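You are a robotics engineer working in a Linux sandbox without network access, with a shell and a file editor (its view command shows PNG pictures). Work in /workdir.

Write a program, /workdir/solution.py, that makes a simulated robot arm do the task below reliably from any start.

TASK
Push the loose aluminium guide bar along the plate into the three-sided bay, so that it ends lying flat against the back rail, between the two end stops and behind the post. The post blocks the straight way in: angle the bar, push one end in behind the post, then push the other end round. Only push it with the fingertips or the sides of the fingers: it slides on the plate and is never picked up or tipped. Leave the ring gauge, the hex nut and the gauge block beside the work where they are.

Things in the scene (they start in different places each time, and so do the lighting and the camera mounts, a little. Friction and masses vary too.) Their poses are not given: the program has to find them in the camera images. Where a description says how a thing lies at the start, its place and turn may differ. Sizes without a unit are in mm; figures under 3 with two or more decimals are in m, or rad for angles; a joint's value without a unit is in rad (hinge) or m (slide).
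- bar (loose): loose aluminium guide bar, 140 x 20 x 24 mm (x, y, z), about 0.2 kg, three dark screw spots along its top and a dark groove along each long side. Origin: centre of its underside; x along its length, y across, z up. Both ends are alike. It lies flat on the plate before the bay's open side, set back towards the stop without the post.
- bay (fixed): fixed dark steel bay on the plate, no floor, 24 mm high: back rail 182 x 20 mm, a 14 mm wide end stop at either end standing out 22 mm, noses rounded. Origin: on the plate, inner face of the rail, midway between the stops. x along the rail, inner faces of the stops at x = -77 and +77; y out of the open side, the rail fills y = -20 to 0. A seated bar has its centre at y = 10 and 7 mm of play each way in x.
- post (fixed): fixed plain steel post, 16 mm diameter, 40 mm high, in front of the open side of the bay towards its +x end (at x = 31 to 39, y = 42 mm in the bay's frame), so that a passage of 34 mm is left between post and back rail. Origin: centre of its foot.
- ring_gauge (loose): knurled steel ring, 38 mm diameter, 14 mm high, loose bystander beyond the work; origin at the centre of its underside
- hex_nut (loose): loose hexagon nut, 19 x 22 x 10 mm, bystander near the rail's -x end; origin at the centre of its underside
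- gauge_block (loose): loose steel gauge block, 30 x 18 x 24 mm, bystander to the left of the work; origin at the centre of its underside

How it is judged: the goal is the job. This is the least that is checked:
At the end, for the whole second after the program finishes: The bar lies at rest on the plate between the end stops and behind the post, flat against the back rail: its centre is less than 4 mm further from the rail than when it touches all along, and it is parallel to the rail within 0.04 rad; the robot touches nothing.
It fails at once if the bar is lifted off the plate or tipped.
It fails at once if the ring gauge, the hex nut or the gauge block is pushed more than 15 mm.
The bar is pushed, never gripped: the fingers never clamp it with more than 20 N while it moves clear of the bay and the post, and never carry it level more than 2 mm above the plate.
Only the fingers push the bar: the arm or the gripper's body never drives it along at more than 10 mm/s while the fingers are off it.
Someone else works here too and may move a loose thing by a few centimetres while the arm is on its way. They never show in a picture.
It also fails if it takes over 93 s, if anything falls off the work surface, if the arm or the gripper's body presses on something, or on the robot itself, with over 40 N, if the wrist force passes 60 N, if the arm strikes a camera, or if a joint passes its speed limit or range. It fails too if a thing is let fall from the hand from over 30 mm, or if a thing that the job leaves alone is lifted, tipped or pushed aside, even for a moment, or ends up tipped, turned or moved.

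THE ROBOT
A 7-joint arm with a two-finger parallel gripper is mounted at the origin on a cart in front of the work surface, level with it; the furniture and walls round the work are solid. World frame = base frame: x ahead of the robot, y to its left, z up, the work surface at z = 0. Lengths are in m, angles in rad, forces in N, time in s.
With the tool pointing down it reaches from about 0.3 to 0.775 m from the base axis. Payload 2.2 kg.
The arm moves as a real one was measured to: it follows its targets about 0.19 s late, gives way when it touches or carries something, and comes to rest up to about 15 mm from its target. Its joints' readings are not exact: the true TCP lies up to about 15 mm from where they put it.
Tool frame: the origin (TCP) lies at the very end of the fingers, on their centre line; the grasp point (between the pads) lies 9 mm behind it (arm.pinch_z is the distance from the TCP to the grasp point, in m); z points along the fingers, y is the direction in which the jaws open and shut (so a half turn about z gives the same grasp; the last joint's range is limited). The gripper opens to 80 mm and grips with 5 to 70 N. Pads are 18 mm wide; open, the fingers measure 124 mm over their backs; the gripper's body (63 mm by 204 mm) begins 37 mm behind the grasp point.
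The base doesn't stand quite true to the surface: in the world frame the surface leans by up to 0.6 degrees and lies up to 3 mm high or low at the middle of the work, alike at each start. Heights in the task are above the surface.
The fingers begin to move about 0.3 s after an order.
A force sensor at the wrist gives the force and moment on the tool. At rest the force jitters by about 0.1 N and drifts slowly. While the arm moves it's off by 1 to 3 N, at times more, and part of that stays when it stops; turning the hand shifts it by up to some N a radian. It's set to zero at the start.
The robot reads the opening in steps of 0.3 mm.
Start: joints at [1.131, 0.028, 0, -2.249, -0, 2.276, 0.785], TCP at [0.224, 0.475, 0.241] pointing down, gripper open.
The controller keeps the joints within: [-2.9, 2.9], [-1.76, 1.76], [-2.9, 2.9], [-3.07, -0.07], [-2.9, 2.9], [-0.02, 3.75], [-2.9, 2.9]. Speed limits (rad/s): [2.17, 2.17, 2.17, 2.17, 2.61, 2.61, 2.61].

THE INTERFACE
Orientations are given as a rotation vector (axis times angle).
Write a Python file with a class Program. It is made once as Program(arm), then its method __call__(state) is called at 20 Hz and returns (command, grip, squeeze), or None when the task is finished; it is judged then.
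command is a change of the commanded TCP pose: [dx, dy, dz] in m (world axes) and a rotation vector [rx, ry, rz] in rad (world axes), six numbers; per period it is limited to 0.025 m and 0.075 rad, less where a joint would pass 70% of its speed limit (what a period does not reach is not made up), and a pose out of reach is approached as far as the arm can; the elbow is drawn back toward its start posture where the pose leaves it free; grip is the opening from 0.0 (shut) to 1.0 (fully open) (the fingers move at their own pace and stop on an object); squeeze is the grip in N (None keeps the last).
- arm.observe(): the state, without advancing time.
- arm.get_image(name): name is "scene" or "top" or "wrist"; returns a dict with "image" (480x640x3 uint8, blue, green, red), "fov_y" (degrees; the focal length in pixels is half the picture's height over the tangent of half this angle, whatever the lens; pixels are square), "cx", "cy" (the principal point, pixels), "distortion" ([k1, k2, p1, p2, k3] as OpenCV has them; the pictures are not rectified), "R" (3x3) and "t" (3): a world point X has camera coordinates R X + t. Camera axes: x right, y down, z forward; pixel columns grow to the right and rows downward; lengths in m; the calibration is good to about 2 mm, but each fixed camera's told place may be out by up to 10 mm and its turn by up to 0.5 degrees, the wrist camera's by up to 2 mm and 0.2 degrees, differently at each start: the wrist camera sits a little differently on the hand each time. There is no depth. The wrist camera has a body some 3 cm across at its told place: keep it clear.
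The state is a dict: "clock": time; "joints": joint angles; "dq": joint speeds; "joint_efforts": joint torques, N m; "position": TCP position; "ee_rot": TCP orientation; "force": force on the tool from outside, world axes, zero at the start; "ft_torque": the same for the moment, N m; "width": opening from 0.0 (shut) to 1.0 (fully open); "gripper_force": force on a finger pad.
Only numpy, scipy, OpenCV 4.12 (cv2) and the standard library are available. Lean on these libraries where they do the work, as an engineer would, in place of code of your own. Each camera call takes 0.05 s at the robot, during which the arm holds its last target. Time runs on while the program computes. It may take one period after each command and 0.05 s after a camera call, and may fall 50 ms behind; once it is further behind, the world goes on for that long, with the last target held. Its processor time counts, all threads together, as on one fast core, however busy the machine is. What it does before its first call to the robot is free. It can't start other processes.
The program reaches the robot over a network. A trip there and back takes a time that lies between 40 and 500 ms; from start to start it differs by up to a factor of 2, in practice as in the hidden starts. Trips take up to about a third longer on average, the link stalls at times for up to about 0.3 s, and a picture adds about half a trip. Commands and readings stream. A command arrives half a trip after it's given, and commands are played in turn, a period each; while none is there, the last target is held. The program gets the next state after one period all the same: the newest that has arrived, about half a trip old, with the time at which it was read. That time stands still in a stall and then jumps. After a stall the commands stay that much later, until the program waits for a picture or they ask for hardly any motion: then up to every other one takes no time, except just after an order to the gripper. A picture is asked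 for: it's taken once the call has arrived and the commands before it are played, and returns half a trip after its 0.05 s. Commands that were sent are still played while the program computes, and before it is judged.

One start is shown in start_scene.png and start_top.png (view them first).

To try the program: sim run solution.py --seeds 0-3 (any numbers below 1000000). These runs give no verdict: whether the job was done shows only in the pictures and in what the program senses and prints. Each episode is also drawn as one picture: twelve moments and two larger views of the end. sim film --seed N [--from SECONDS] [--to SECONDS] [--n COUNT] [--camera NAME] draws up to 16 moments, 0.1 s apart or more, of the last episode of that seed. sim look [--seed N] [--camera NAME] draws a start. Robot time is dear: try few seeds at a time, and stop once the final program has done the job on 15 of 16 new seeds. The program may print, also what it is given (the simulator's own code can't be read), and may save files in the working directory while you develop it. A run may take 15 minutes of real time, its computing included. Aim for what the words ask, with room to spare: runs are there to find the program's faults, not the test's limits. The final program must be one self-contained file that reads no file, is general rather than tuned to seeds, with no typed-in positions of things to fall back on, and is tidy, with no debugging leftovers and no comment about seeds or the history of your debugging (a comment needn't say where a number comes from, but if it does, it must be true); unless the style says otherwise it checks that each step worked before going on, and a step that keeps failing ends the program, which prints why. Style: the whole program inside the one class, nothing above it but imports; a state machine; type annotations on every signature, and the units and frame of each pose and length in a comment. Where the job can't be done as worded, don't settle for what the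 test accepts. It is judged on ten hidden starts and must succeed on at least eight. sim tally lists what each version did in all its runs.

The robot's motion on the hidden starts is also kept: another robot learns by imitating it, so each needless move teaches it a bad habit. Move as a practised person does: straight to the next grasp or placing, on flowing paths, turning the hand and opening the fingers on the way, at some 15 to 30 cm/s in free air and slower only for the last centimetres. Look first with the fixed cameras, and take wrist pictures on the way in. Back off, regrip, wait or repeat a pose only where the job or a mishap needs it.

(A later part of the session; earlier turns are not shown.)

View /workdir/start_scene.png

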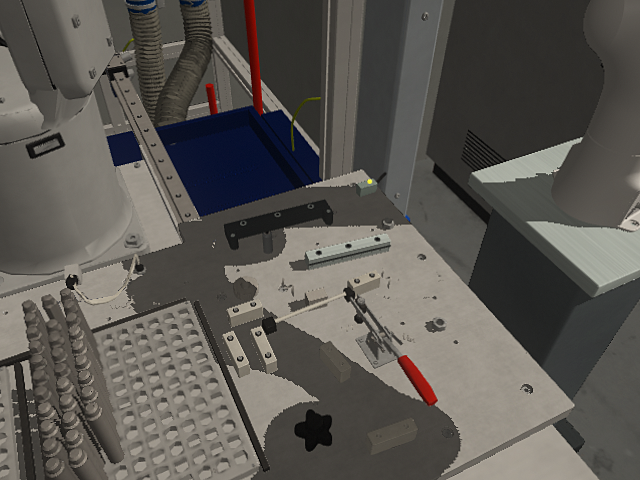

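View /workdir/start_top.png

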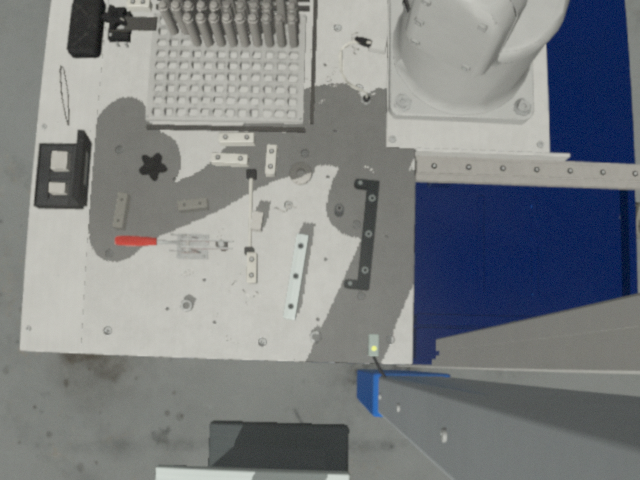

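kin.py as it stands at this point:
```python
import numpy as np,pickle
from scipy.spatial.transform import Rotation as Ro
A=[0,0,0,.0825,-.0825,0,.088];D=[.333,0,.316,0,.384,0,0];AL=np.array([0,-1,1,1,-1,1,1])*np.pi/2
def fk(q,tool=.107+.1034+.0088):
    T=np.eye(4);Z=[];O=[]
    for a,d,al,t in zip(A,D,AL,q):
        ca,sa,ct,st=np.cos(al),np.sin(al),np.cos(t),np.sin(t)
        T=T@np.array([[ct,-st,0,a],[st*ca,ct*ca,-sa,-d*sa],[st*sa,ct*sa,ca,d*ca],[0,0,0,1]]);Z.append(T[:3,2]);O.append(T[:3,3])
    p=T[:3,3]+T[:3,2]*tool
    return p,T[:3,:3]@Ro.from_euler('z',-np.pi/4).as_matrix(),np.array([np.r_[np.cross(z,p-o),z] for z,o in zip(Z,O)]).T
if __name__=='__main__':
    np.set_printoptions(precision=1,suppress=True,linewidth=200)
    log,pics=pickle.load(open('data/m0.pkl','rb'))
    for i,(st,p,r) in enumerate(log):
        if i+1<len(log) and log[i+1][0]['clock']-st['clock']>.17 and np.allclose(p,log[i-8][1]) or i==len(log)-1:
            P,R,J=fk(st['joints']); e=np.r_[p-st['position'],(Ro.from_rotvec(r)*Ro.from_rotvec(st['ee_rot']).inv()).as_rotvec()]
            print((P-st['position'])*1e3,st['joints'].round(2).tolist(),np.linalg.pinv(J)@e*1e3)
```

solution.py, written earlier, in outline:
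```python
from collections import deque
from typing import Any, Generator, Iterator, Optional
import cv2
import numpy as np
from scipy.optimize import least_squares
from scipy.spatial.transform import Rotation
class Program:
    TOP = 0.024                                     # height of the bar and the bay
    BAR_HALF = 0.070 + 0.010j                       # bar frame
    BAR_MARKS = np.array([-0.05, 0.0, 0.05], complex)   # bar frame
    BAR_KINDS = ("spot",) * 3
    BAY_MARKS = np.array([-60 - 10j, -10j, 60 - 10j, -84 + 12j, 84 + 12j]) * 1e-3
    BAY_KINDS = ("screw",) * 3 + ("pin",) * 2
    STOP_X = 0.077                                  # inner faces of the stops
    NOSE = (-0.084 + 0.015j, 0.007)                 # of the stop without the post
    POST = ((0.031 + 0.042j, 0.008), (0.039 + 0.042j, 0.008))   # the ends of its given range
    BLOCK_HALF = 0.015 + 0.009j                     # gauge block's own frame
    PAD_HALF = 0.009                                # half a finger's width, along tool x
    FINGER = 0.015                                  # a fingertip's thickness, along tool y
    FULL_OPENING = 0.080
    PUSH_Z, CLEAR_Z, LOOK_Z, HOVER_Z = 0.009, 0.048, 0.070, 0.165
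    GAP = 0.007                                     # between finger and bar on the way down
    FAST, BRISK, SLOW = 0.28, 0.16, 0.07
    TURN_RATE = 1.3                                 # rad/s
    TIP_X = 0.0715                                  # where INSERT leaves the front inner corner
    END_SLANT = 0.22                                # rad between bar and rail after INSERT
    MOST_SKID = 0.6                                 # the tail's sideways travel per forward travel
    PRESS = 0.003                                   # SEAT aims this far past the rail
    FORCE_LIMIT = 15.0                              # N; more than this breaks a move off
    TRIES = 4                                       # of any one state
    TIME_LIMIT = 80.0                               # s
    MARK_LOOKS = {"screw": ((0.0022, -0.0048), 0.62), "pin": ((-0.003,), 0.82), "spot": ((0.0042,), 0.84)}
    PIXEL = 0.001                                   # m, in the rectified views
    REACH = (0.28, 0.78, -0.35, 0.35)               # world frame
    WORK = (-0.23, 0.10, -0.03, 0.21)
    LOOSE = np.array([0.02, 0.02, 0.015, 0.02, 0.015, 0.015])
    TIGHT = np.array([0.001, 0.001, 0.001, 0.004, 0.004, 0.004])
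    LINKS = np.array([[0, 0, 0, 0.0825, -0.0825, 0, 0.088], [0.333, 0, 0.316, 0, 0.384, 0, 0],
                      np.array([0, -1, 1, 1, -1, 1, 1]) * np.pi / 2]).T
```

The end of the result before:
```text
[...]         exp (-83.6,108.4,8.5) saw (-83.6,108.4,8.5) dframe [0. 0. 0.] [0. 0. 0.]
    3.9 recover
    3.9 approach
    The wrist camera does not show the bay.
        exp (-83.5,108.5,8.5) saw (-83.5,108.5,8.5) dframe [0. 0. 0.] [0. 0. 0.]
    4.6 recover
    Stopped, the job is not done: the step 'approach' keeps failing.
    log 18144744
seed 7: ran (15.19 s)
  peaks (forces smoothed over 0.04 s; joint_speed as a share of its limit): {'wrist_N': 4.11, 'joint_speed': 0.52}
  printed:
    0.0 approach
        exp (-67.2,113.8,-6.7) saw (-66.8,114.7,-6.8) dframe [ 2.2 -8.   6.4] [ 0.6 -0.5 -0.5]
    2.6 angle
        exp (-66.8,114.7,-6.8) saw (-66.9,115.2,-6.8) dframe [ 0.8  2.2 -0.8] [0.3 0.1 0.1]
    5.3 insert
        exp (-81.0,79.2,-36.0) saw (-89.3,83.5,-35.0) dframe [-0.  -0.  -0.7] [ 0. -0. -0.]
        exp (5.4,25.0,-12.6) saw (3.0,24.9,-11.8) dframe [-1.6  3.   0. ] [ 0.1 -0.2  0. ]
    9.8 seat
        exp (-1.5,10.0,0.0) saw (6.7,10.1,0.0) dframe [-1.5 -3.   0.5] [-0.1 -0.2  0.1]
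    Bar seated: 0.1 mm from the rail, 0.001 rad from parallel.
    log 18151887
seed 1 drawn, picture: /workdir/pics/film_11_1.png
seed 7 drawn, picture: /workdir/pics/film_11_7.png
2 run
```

```bash
cd /workdir; cat > show.py <<'E'
import sys,pickle,numpy as np,cv2
from scipy.spatial.transform import Rotation as Ro
def load(n): return pickle.load(open(f'data/r{n}.pkl','rb'))
W=[];P=[]
for n in sys.argv[1:]:
    log,pics,ev,th=load(n); w=[p[2]['image'] for p in pics if p[1]=='wrist'][:5]; w+=[w[0]*0]*(5-len(w)); W.append(cv2.resize(np.hstack(w),None,fx=.62,fy=.62,interpolation=cv2.INTER_AREA))
    fr=log[-1][2]; B=lambda p:(lambda z:np.c_[z.real,z.imag,p[:,2]-fr[2]])(((p[:,0]-fr[0])+1j*(p[:,1]-fr[1]))*np.exp(-1j*fr[3]))
    a=B(np.array([l[0]['position'] for l in log]));r=B(np.array([l[1] for l in log]));t=np.array([l[0]['clock'] for l in log]);F=np.array([l[0]['force'] for l in log])
    im=np.full((600,1984,3),255,np.uint8);L=lambda x,y,c:cv2.polylines(im,[np.c_[x,y].astype(np.int32)],False,c,1,cv2.LINE_AA)
    for q,c in((r,(255,0,0)),(a,(0,0,255))):
        L(650+q[:,0]*3200,590-q[:,1]*3200,c); L(720+t*80,300-q[:,2]*3000,c)
    for z in(0,.01,.02):L(np.array([720,1984]),np.full(2,300-z*3000),(200,)*3)
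    v=np.linalg.norm(np.diff(a,axis=0),axis=1)/np.maximum(np.diff(t),.02);L(720+t[1:]*80,590-v*800,(0,130,0));L(720+t*80,590-np.linalg.norm(F,axis=1)*15,(0,0,0))
    for p in pics:L(np.full(2,720+t[min(p[0],len(t)-1)]*80),np.array([0,600]),(220,)*3)
    P.append(im)
cv2.imwrite('a.png',np.vstack(W));cv2.imwrite('b.png',np.vstack(P[-3:]))
E
python3 show.py 18144744 18151887
```

View /workdir/a.png

View /workdir/b.png

View /workdir/pics/film_11_7.png

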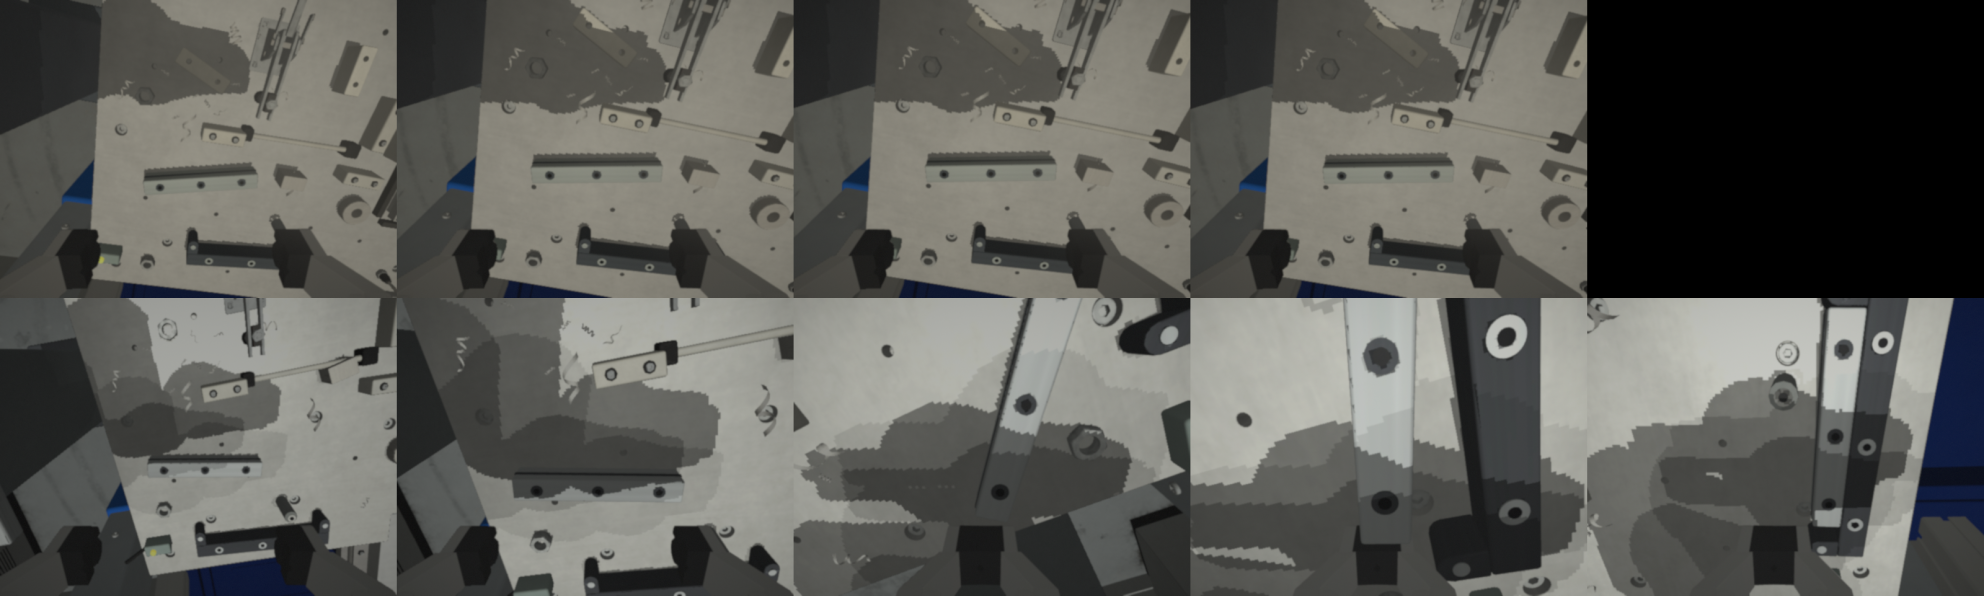

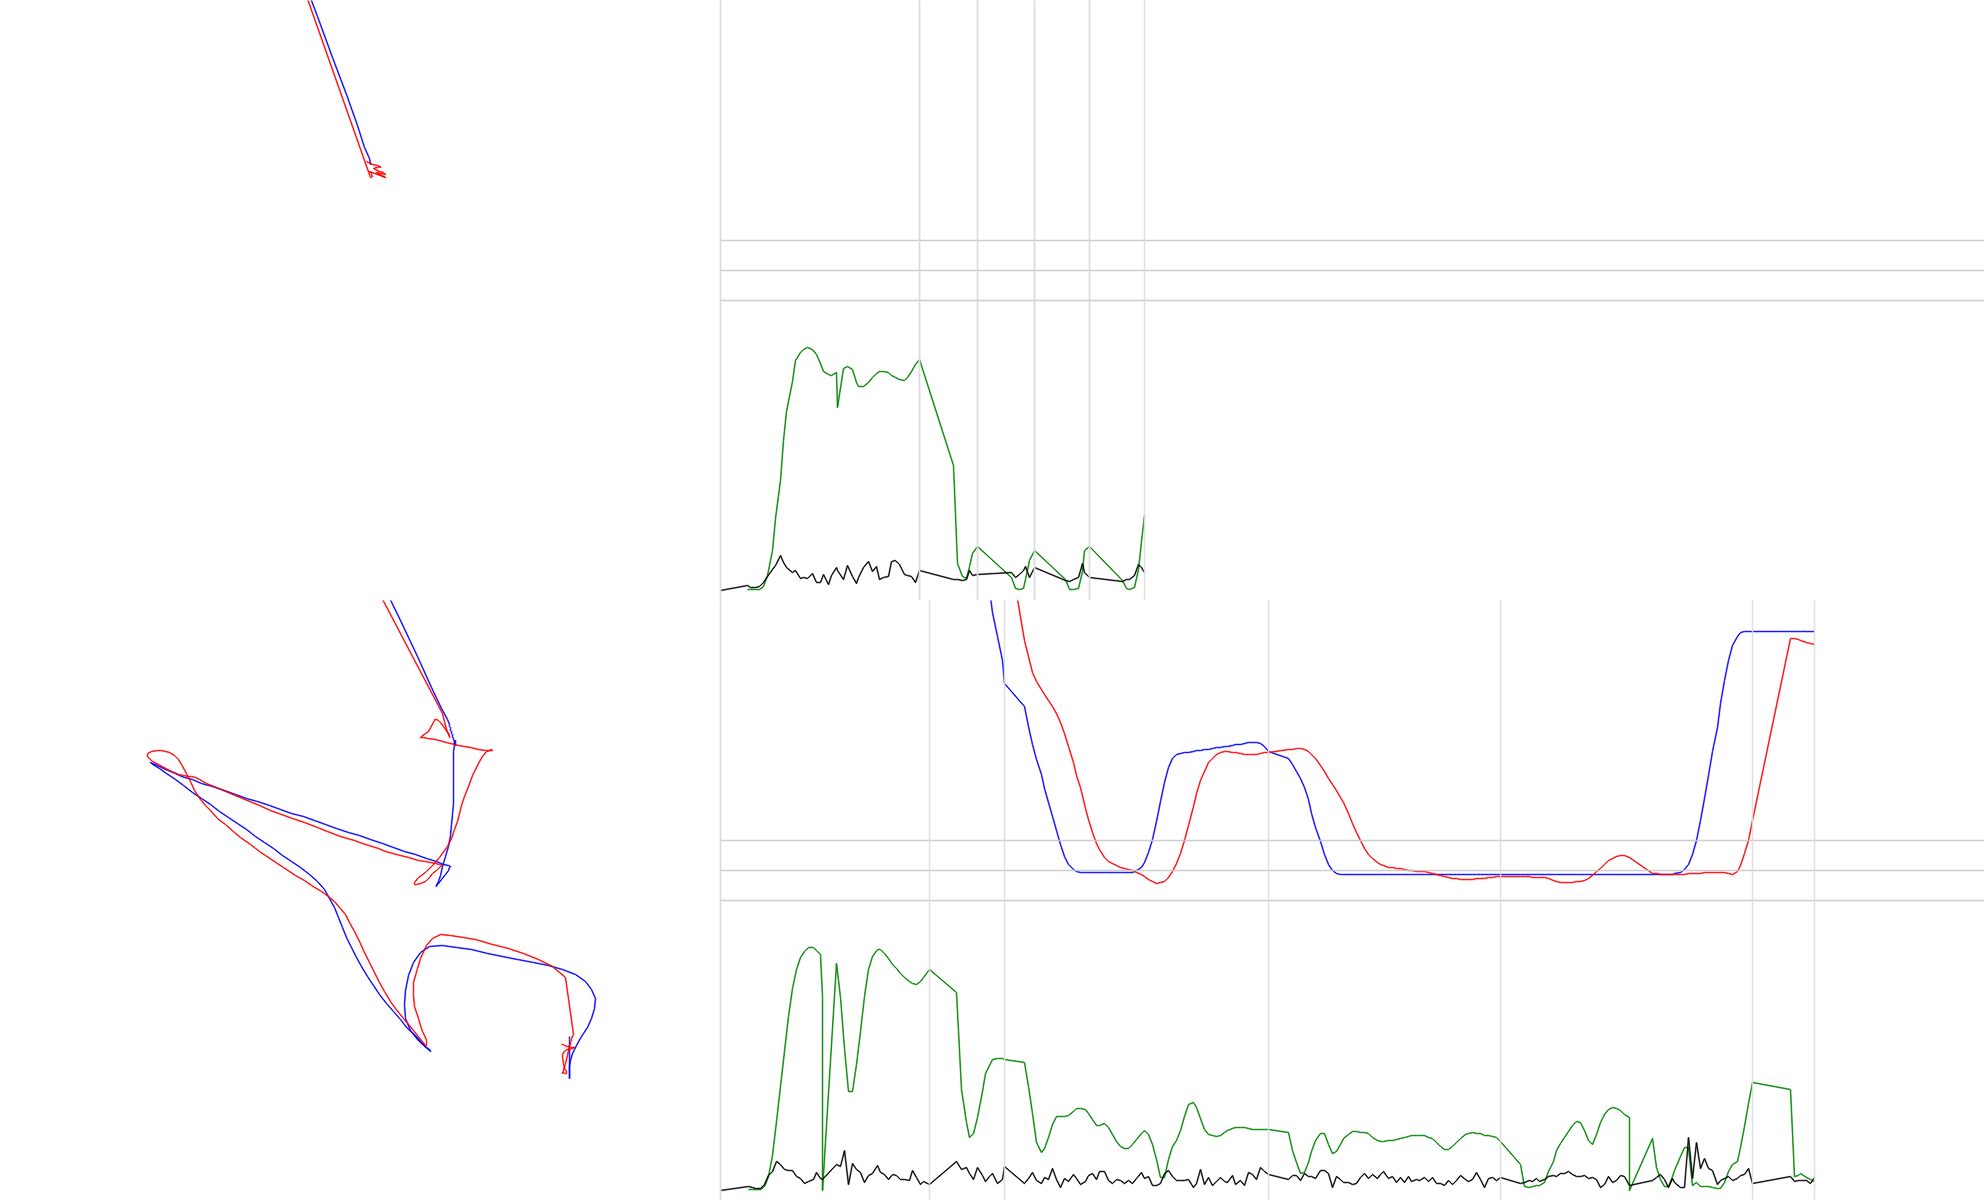

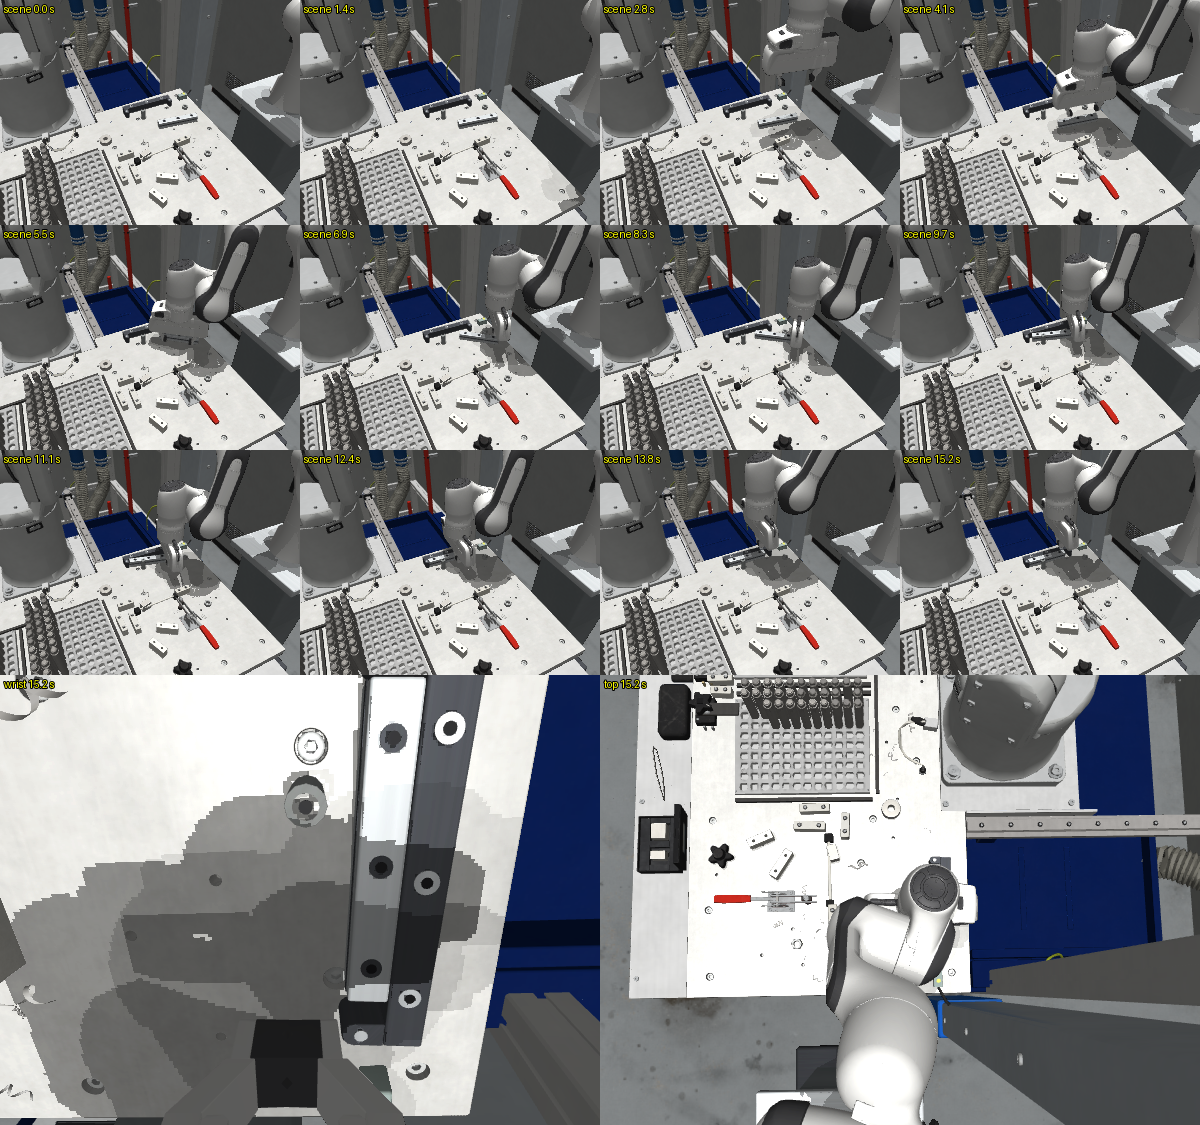

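```bash
cd /workdir; cat > fit2.py <<'E'
from kin import *
import cv2,sys
from solution import Program
from scipy.optimize import least_squares
np.set_printoptions(precision=3,suppress=True,linewidth=200)
def ik(states,poses):
    q=states[0]['joints'].copy();QT=[]
    for st,(p,Rt) in zip(states,poses):
        for it in range(3):
            P,R,J=fk(q);e=np.r_[p-P,(Rt*Ro.from_matrix(R).inv()).as_rotvec()];Ji=np.linalg.pinv(J);q=q+Ji@e
        N=np.eye(7)-Ji@J; n=N[:,2]/N[2,2]; q=q+n*(st['joints'][2]-q[2]); QT.append(q.copy())
    return np.array(QT)
sets=[]
log,_=pickle.load(open('data/m0.pkl','rb'));S=[l[0] for l in log];sets.append((S,ik(S,[(l[1],Ro.from_rotvec(l[2])) for l in log])))
log=pickle.load(open('data/r18151887.pkl','rb'))[0];S=[l[0] for l in log]
p=Program(None);p.BLEND=np.ones(1);from collections import deque
p.path=deque([log[0][1]],maxlen=1);p.trail.extend([log[0][1]]*14);poses=[]
for l in log: p.state=l[0];p._servo(l[1]);poses.append(p.sent)
sets.append((S,ik(S,poses)))
def sim(t,qt,q0,d,tau,f,t2):
    T=np.arange(0,t[-1],.01);u=qt[np.clip(np.searchsorted(t+d//.01*.01,T)-1,0,None)]*(1-d%.01/.01)+qt[np.clip(np.searchsorted(t+d//.01*.01+.01,T)-1,0,None)]*(d%.01/.01);q=q0;v=0;o=[]
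    for x in u:
        e=x-q;v+=((e-max(-f,min(f,e)))/tau-v)*min(1,.01/t2);q+=v*.01;o.append(q)
    return np.interp(t,T,o)
im=np.full((1500,2000,3),255,np.uint8)
for k,(S,QT) in enumerate(sets):
    t=np.array([s['clock'] for s in S]);Q=np.array([s['joints'] for s in S]);ok=(t>3.3)&(t<(11.2 if k==0 else 11))
    for j in range(7):
        r=least_squares(lambda x:(sim(t,QT[:,j],Q[0,j],*x)-Q[:,j])[ok],[.105,.12,.012,.03],bounds=([0,.02,0,.01],[.3,.5,.06,.2]),diff_step=.02,loss='soft_l1',f_scale=.002)
        print(k,j+1,r.x,np.std(r.fun).round(4))
        if k==1 and j in(1,3,5):
            y=250+500*(j//2)
            for v,c in((QT[:,j],(255,0,0)),(Q[:,j],(0,0,255)),(sim(t,QT[:,j],Q[0,j],*r.x),(0,150,0))):
                cv2.polylines(im,[np.c_[(t-2)*160,y-np.clip((v-Q[ok,j].mean())*900,-250,250)].astype(np.int32)],False,c,1,cv2.LINE_AA)
cv2.imwrite('a.png',im)
E
python3 fit2.py
```

View /workdir/a.png

```text
0 1 [0.    0.021 0.016 0.156] 0.019
0 2 [0.11  0.336 0.013 0.138] 0.0083
0 3 [0.    0.02  0.    0.026] 0.0052
0 4 [0.17  0.224 0.016 0.098] 0.0042
0 5 [0.04  0.486 0.026 0.023] 0.0051
0 6 [0.149 0.148 0.02  0.104] 0.0025
0 7 [0.1   0.236 0.028 0.086] 0.0094
1 1 [0.    0.02  0.025 0.01 ] 0.0322
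1 2 [0.081 0.357 0.012 0.172] 0.0072
1 3 [0.    0.02  0.    0.027] 0.0083
1 4 [0.155 0.243 0.019 0.06 ] 0.0085
1 5 [0.118 0.5   0.002 0.01 ] 0.0506
1 6 [0.139 0.117 0.027 0.176] 0.0135
1 7 [0.07  0.273 0.051 0.13 ] 0.0446
```

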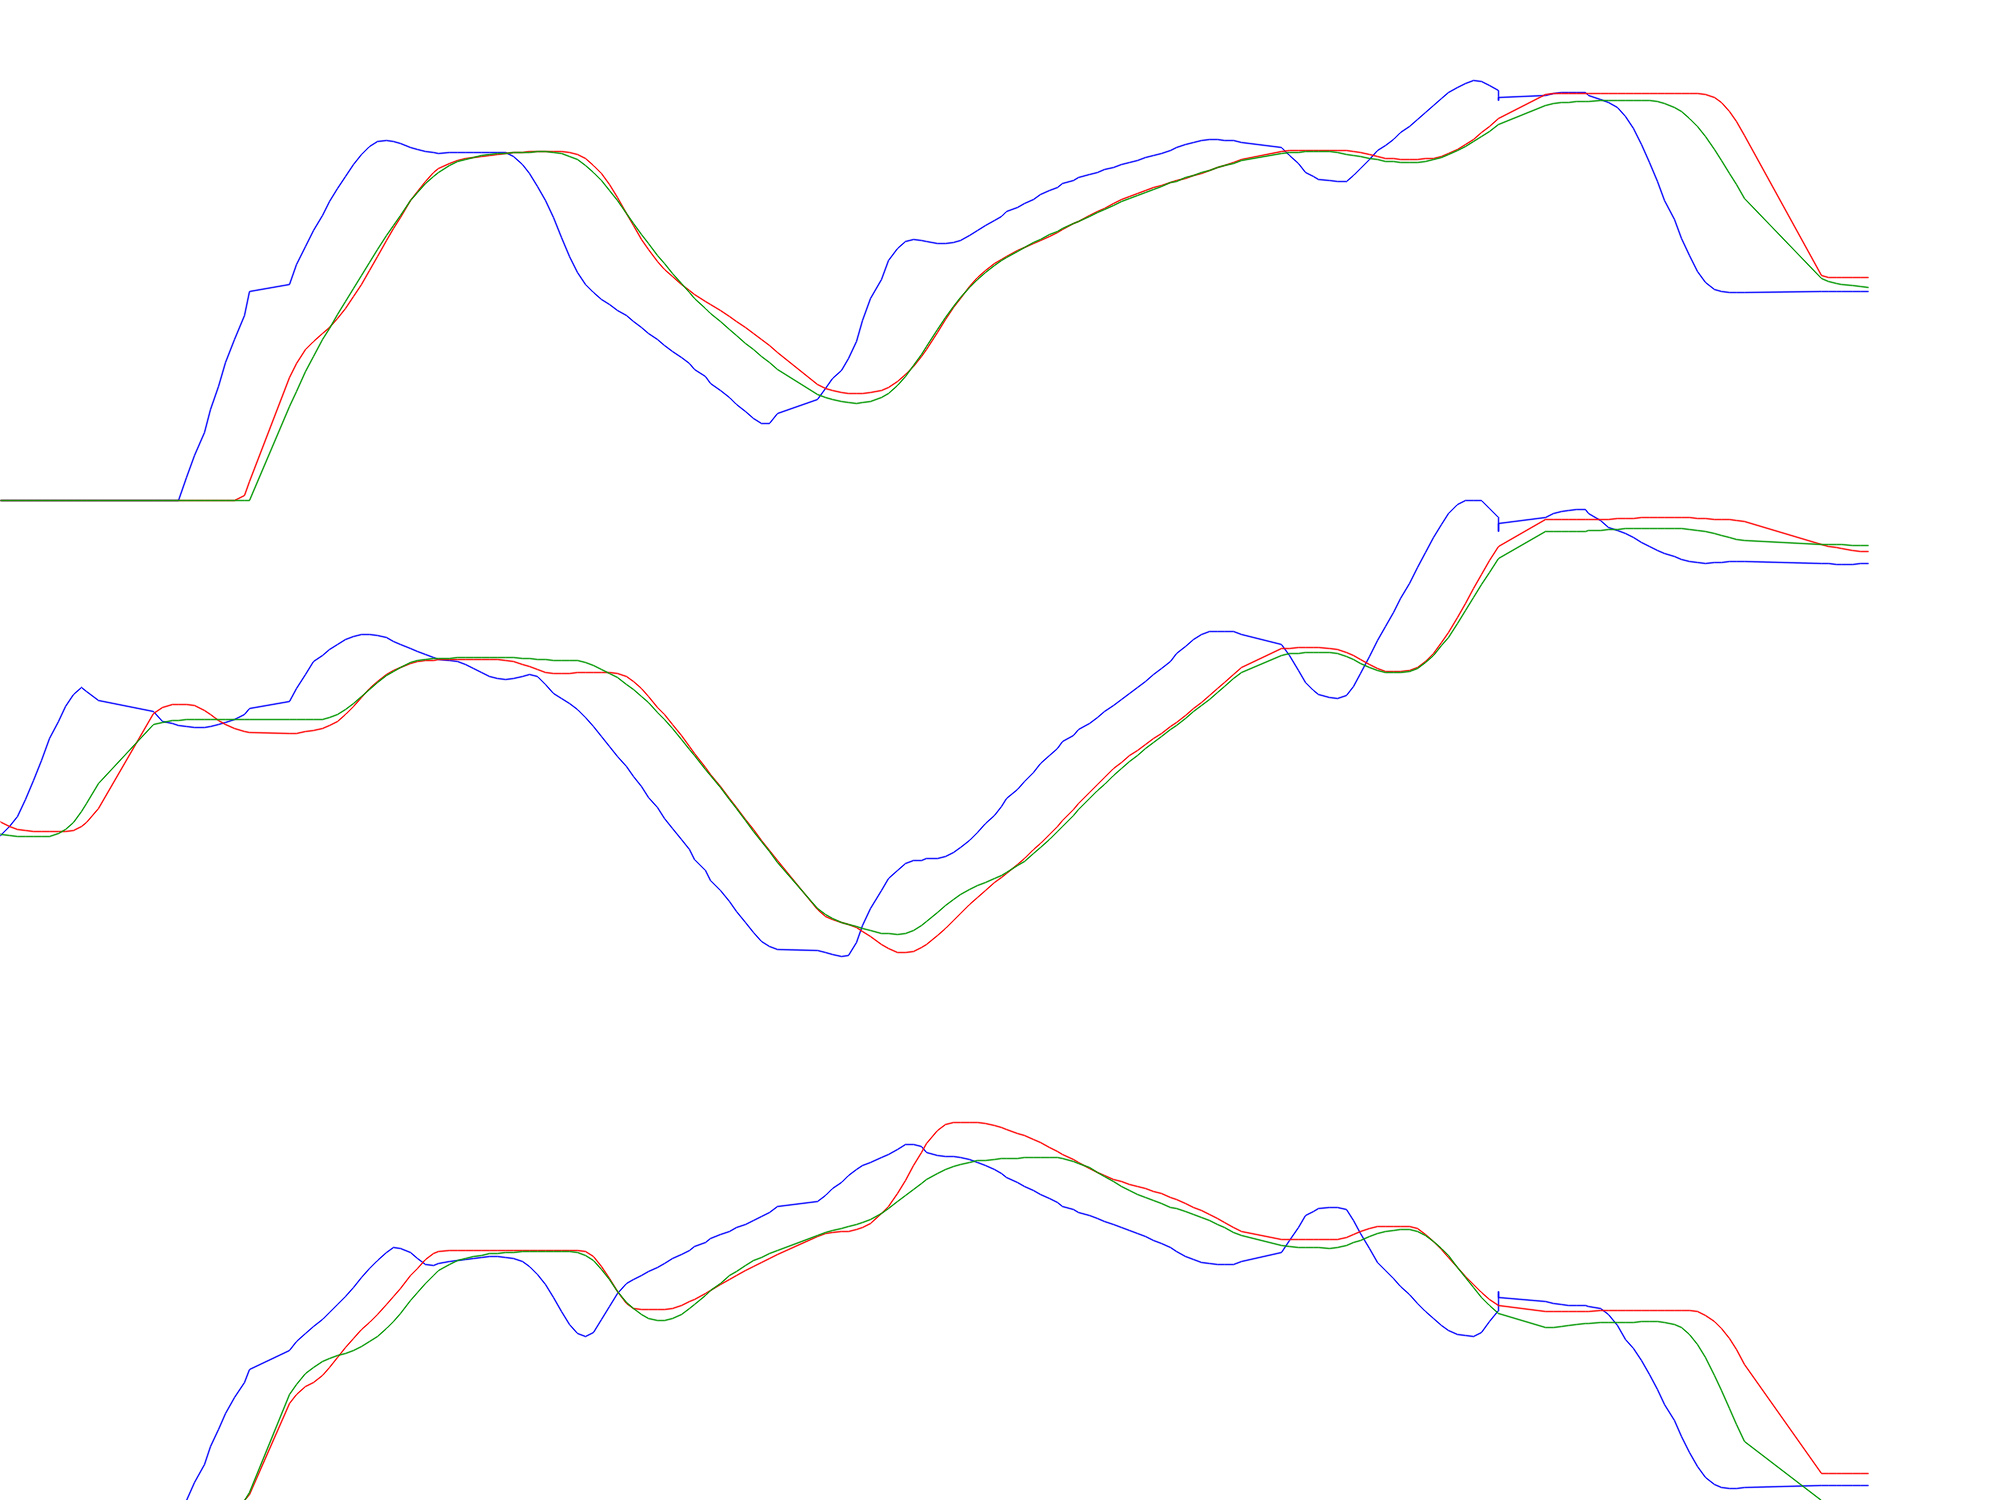

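```bash
cd /workdir; cat > tr.py <<'E'
import sys,pickle,numpy as np
from scipy.spatial.transform import Rotation as Ro
np.set_printoptions(precision=1,suppress=True,linewidth=200)
log=pickle.load(open(f'data/r{sys.argv[1]}.pkl','rb'))[0]
for l in log[int(sys.argv[2]):int(sys.argv[3]):3]:
    st,aim,fr,b=l[:4];R=Ro.from_rotvec(st['ee_rot']).as_matrix()
    print(f"{st['clock']:.2f}",aim[:3]*1e3,f'{np.degrees(aim[3]):.1f}','|',st['position']*1e3,f"{np.degrees(np.arctan2(R[1,0],R[0,0])):.1f}",'tilt',np.degrees(R[:2,2]),'bias',b*1e3,np.degrees(st['joints'][[0,2,4]]))
E
python3 tr.py 18151887 39 200
```

```text
2.26 [425.8   2.8 206.4] 80.0 | [382.8 113.5 214.6] 75.9 tilt [-0.2  0.1] bias [-0.1 -0.  -0. ] [ 38.5 -22.8  -9.6]
2.41 [441.6 -34.2 202.8] 81.2 | [394.2  75.9 213.3] 77.2 tilt [0.1 0.6] bias [-0.1 -0.  -0. ] [ 35.2 -25.4 -10.1]
2.54 [450.1 -54.2 189.9] 81.9 | [404.3  42.8 211.7] 78.4 tilt [0.5 1. ] bias [-0.1 -0.  -0. ] [ 32.4 -27.6 -10.1]
3.02 [450.9 -56.2 167. ] 81.9 | [449.9 -57.2 200.5] 81.5 tilt [1.2 0.1] bias [-0.1 -0.  -0. ] [ 24.8 -32.5  -5.7]
3.17 [451.2 -57.4 143.1] 81.7 | [450.7 -59.4 189.9] 81.7 tilt [ 0.5 -0.2] bias [-0.1 -0.  -0. ] [ 24.6 -32.4  -4.6]
3.32 [451.5 -59.  119.2] 81.4 | [448.8 -56.1 172.5] 81.8 tilt [0.1 0.1] bias [-0.1 -0.  -0. ] [ 24.3 -31.7  -2.1]
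3.47 [451.9 -60.5  95.3] 81.2 | [446.7 -53.9 148.6] 81.8 tilt [-0.1  0.2] bias [-0.1 -0.  -0. ] [ 23.1 -29.9   1.3]
3.81 [452.2 -61.9  72.1] 80.9 | [444.1 -57.6  94. ] 81.4 tilt [-0.4 -0.1] bias [ 1.7 -0.9  0.9] [ 18.4 -24.1   9.6]
3.96 [452.3 -62.   54.2] 80.9 | [441.7 -59.3  80.4] 81.4 tilt [-1.  -0.4] bias [ 4.6 -1.6  1.8] [ 17.4 -22.9  10.9]
4.11 [452.4 -61.3  39.9] 81.0 | [446.4 -60.3  74. ] 81.2 tilt [-0.2 -0.3] bias [ 7.  -2.1  1.8] [ 15.8 -21.1  12.6]
4.26 [452.3 -60.7  26. ] 81.1 | [457.  -63.1  66.6] 81.1 tilt [ 0.9 -0.3] bias [ 6.6 -1.9  1.8] [ 13.3 -18.6  14.3]
4.42 [451.9 -64.3  17.6] 80.7 | [463.1 -64.3  53.3] 81.1 tilt [ 1.1 -0.4] bias [ 3.8 -1.3  1.8] [ 10.8 -16.   15.4]
4.57 [451.5 -73.7  16.7] 76.2 | [463.5 -64.1  38.1] 81.2 tilt [ 1.  -0.5] bias [ 0.5 -0.4  1.8] [  8.8 -13.7  16.1]
4.71 [450.8 -83.7  16.7] 68.9 | [460.9 -66.1  26.3] 80.7 tilt [ 0.7 -0.6] bias [-2.5  0.7  1.7] [  7.2 -12.2  16.5]
4.86 [449.  -93.6  16.7] 61.6 | [455.9 -75.3  20.4] 76.9 tilt [ 0.2 -0.4] bias [-4.3  1.3  0.8] [  6.  -12.   17.6]
5.01 [ 446.1 -102.6   16.7] 54.8 | [452.9 -83.7  18.4] 70.6 tilt [ 0.  -0.3] bias [-5.1  1.4  0.3] [  5.3 -12.2  18.6]
5.16 [ 444.8 -106.2   16.8] 52.0 | [450.2 -91.2  17.3] 63.6 tilt [-0.  -0.2] bias [-5.5  1.5  0. ] [  5.  -12.7  19.8]
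5.31 [ 446.6 -103.9   20.1] 51.9 | [444.1 -99.3  15.2] 57.1 tilt [-0.4 -0.2] bias [-5.1  1.4  0.2] [  4.5 -13.1  20.7]
5.46 [ 449.3 -100.5   33.7] 51.9 | [ 438.1 -104.5   13.1] 53.4 tilt [-0.9 -0.1] bias [-3.4  1.2  1.2] [  3.9 -13.2  20.9]
5.61 [447.4 -99.2  51.6] 49.5 | [ 439.9 -105.1   15. ] 52.3 tilt [-0.6 -0.1] bias [-1.4  1.5  2.1] [  3.8 -13.2  20.7]
5.76 [438.8 -96.   56.3] 40.4 | [ 443.9 -102.    22.9] 52.3 tilt [-0.5 -0.1] bias [-0.4  1.3  1.9] [  4.1 -13.4  18.8]
5.92 [428.4 -92.1  56.9] 29.2 | [446.7 -99.7  38.8] 49.8 tilt [-0.6 -0. ] bias [0.4 1.  1.9] [  5.2 -14.8  16.4]
6.05 [417.9 -88.1  57.6] 18.1 | [444.7 -98.9  50.3] 42.8 tilt [0. 0.] bias [0.5 1.  2. ] [  6.4 -16.2  16.1]
6.20 [407.5 -84.2  58.2] 7.0 | [436.5 -96.8  55.8] 32.6 tilt [0.1 0.1] bias [0.6 1.4 1.8] [  7.9 -17.6  16.1]
6.34 [397.  -80.3  58.8] -4.2 | [427.  -93.7  56.8] 22.4 tilt [ 0. -0.] bias [0.8 1.9 1.6] [  9.5 -18.8  16.1]
6.50 [386.6 -76.3  59.4] -15.3 | [415.5 -89.3  56.3] 10.9 tilt [-0.1 -0.2] bias [1.  2.4 1.8] [ 11.3 -20.1  16.1]
6.66 [376.2 -72.4  60. ] -26.4 | [404.3 -84.7  56.1] -0.7 tilt [-0.2 -0.4] bias [1.2 2.9 2.4] [ 13.1 -21.3  16.1]
6.81 [367.6 -69.1  58.7] -35.6 | [393.9 -80.3  56.5] -11.9 tilt [-0.3 -0.4] bias [1.4 3.3 3.1] [ 14.8 -22.6  16.1]
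7.16 [363.  -67.1  52.5] -37.8 | [371.9 -70.   57.8] -33.7 tilt [-0.3 -0.1] bias [1.3 3.3 3.6] [ 18.  -24.7  16.1]
7.30 [357.7 -64.5  44.9] -37.2 | [368.7 -68.8  57.7] -36.1 tilt [-0.4 -0. ] bias [1.3 3.  3.6] [ 18.2 -24.8  16.1]
7.44 [356.9 -64.   31.5] -37.1 | [362.9 -66.8  54.7] -37.2 tilt [-0.7  0. ] bias [1.5 2.9 3.3] [ 17.9 -24.2  16.5]
7.61 [358.2 -65.   19.5] -37.1 | [356.  -62.1  48. ] -37.3 tilt [-0.6  0. ] bias [2.4 2.2 2.8] [ 15.8 -21.   18.4]
7.76 [364.4 -69.8  16. ] -37.1 | [359.2 -60.5  41.6] -37.0 tilt [ 0.6 -0.1] bias [2.7 0.9 2.5] [ 12.1 -16.3  21.6]
7.91 [372.6 -75.9  16. ] -37.1 | [364.5 -62.2  33. ] -36.9 tilt [ 1.  -0.2] bias [ 1.2 -0.   2.6] [  7.9 -11.8  23.6]
8.06 [380.8 -82.1  16. ] -37.1 | [368.  -67.9  24.6] -37.1 tilt [ 0.5 -0.2] bias [-0.8 -0.2  1.7] [  5.3 -10.   23.6]
8.22 [389.  -88.3  16. ] -37.1 | [372.2 -76.1  19.9] -37.0 tilt [ 0.2 -0.3] bias [-1.1 -0.4  0.3] [ 4.  -9.9 23.2]
8.36 [397.2 -94.5  16. ] -37.1 | [377.7 -82.6  18.4] -36.9 tilt [ 0.1 -0.3] bias [-0.8  0.  -0.5] [ 2.9 -9.8 22.2]
8.50 [ 405.2 -100.8   16. ] -37.0 | [384.3 -88.6  17.8] -36.9 tilt [ 0.1 -0.3] bias [-0.3  0.7 -1.1] [ 1.7 -9.7 21.2]
8.64 [ 411.4 -108.5   16. ] -35.2 | [391.8 -94.4  17.4] -36.7 tilt [ 0.1 -0.3] bias [ 0.3  1.5 -1.5] [ 0.7 -9.6 20.2]
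8.81 [ 415.  -117.9   16. ] -31.1 | [ 401.1 -101.    16.8] -36.3 tilt [ 0.1 -0.2] bias [ 0.8  2.1 -1.8] [-0.5 -9.5 18.9]
8.96 [ 419.1 -127.3   16. ] -27.0 | [ 408.8 -106.4   16.1] -35.1 tilt [ 0.1 -0.3] bias [ 1.1  2.4 -1.9] [-1.7 -9.1 17.3]
9.11 [ 424.1 -136.3   16. ] -23.2 | [ 414.5 -111.6   15. ] -31.7 tilt [ 0.1 -0.2] bias [ 0.7  2.2 -1.8] [-3.6 -8.2 15.4]
9.26 [ 429.9 -144.7   16. ] -19.8 | [ 418.8 -119.3   14.4] -27.7 tilt [ 0.  -0.2] bias [-0.1  1.8 -1.3] [-5.8 -7.3 13.4]
9.41 [ 436.4 -152.5   16. ] -16.7 | [ 423.  -129.    14.5] -23.9 tilt [ 0.  -0.2] bias [-0.9  1.5 -0.8] [-8.  -6.5 11.5]
9.56 [ 440.7 -157.1   16. ] -14.9 | [ 427.5 -138.4   14.8] -20.4 tilt [-0.  -0.2] bias [-1.3  1.2 -0.4] [-10.1  -5.9   9.8]
9.71 [ 441.2 -157.6   16. ] -14.7 | [ 432.9 -146.8   15.3] -17.2 tilt [-0.  -0.2] bias [-1.5  1.  -0.2] [-11.8  -5.2   8.3]
10.06 [ 439.1 -155.8   16. ] -14.5 | [ 439.8 -155.6   15.3] -14.3 tilt [ 0.  -0.2] bias [-1.6  0.9  0. ] [-13.8  -4.4   6.7]
10.21 [ 433.8 -146.9   16. ] -13.9 | [ 439.9 -155.    15.1] -14.1 tilt [ 0.  -0.2] bias [-1.7  0.8  0.3] [-13.8  -4.3   6.6]
10.36 [ 435.2 -133.5   16. ] -13.8 | [ 439.6 -153.2   14.6] -13.7 tilt [-0.1 -0.2] bias [-2.   0.6  0.6] [-13.8  -4.1   6.3]
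10.50 [ 442.1 -124.8   16. ] -13.8 | [ 437.6 -147.1   13.5] -13.1 tilt [-0. -0.] bias [-2.7  0.4  1.3] [-13.8  -3.6   6.2]
10.66 [ 455.1 -126.3   16. ] -13.8 | [ 436.7 -135.7   13.3] -13.0 tilt [-0.1  0.1] bias [-3.1  0.4  2.1] [-12.9  -3.2   6.2]
10.81 [ 469.4 -129.8   16. ] -13.8 | [ 440.9 -124.4   14. ] -12.9 tilt [0.1 0.1] bias [-2.9 -0.   2.8] [-11.7  -3.    6. ]
10.96 [ 483.3 -133.5   16. ] -13.8 | [ 448.8 -121.5   16.8] -13.0 tilt [0.1 0.2] bias [-2.7 -1.7  2.9] [-11.3  -2.9   5.7]
11.11 [ 492.2 -140.    16. ] -13.6 | [ 461.8 -124.8   20.5] -13.1 tilt [0.2 0.2] bias [-2.9 -3.   1.9] [-11.3  -3.    5.5]
```

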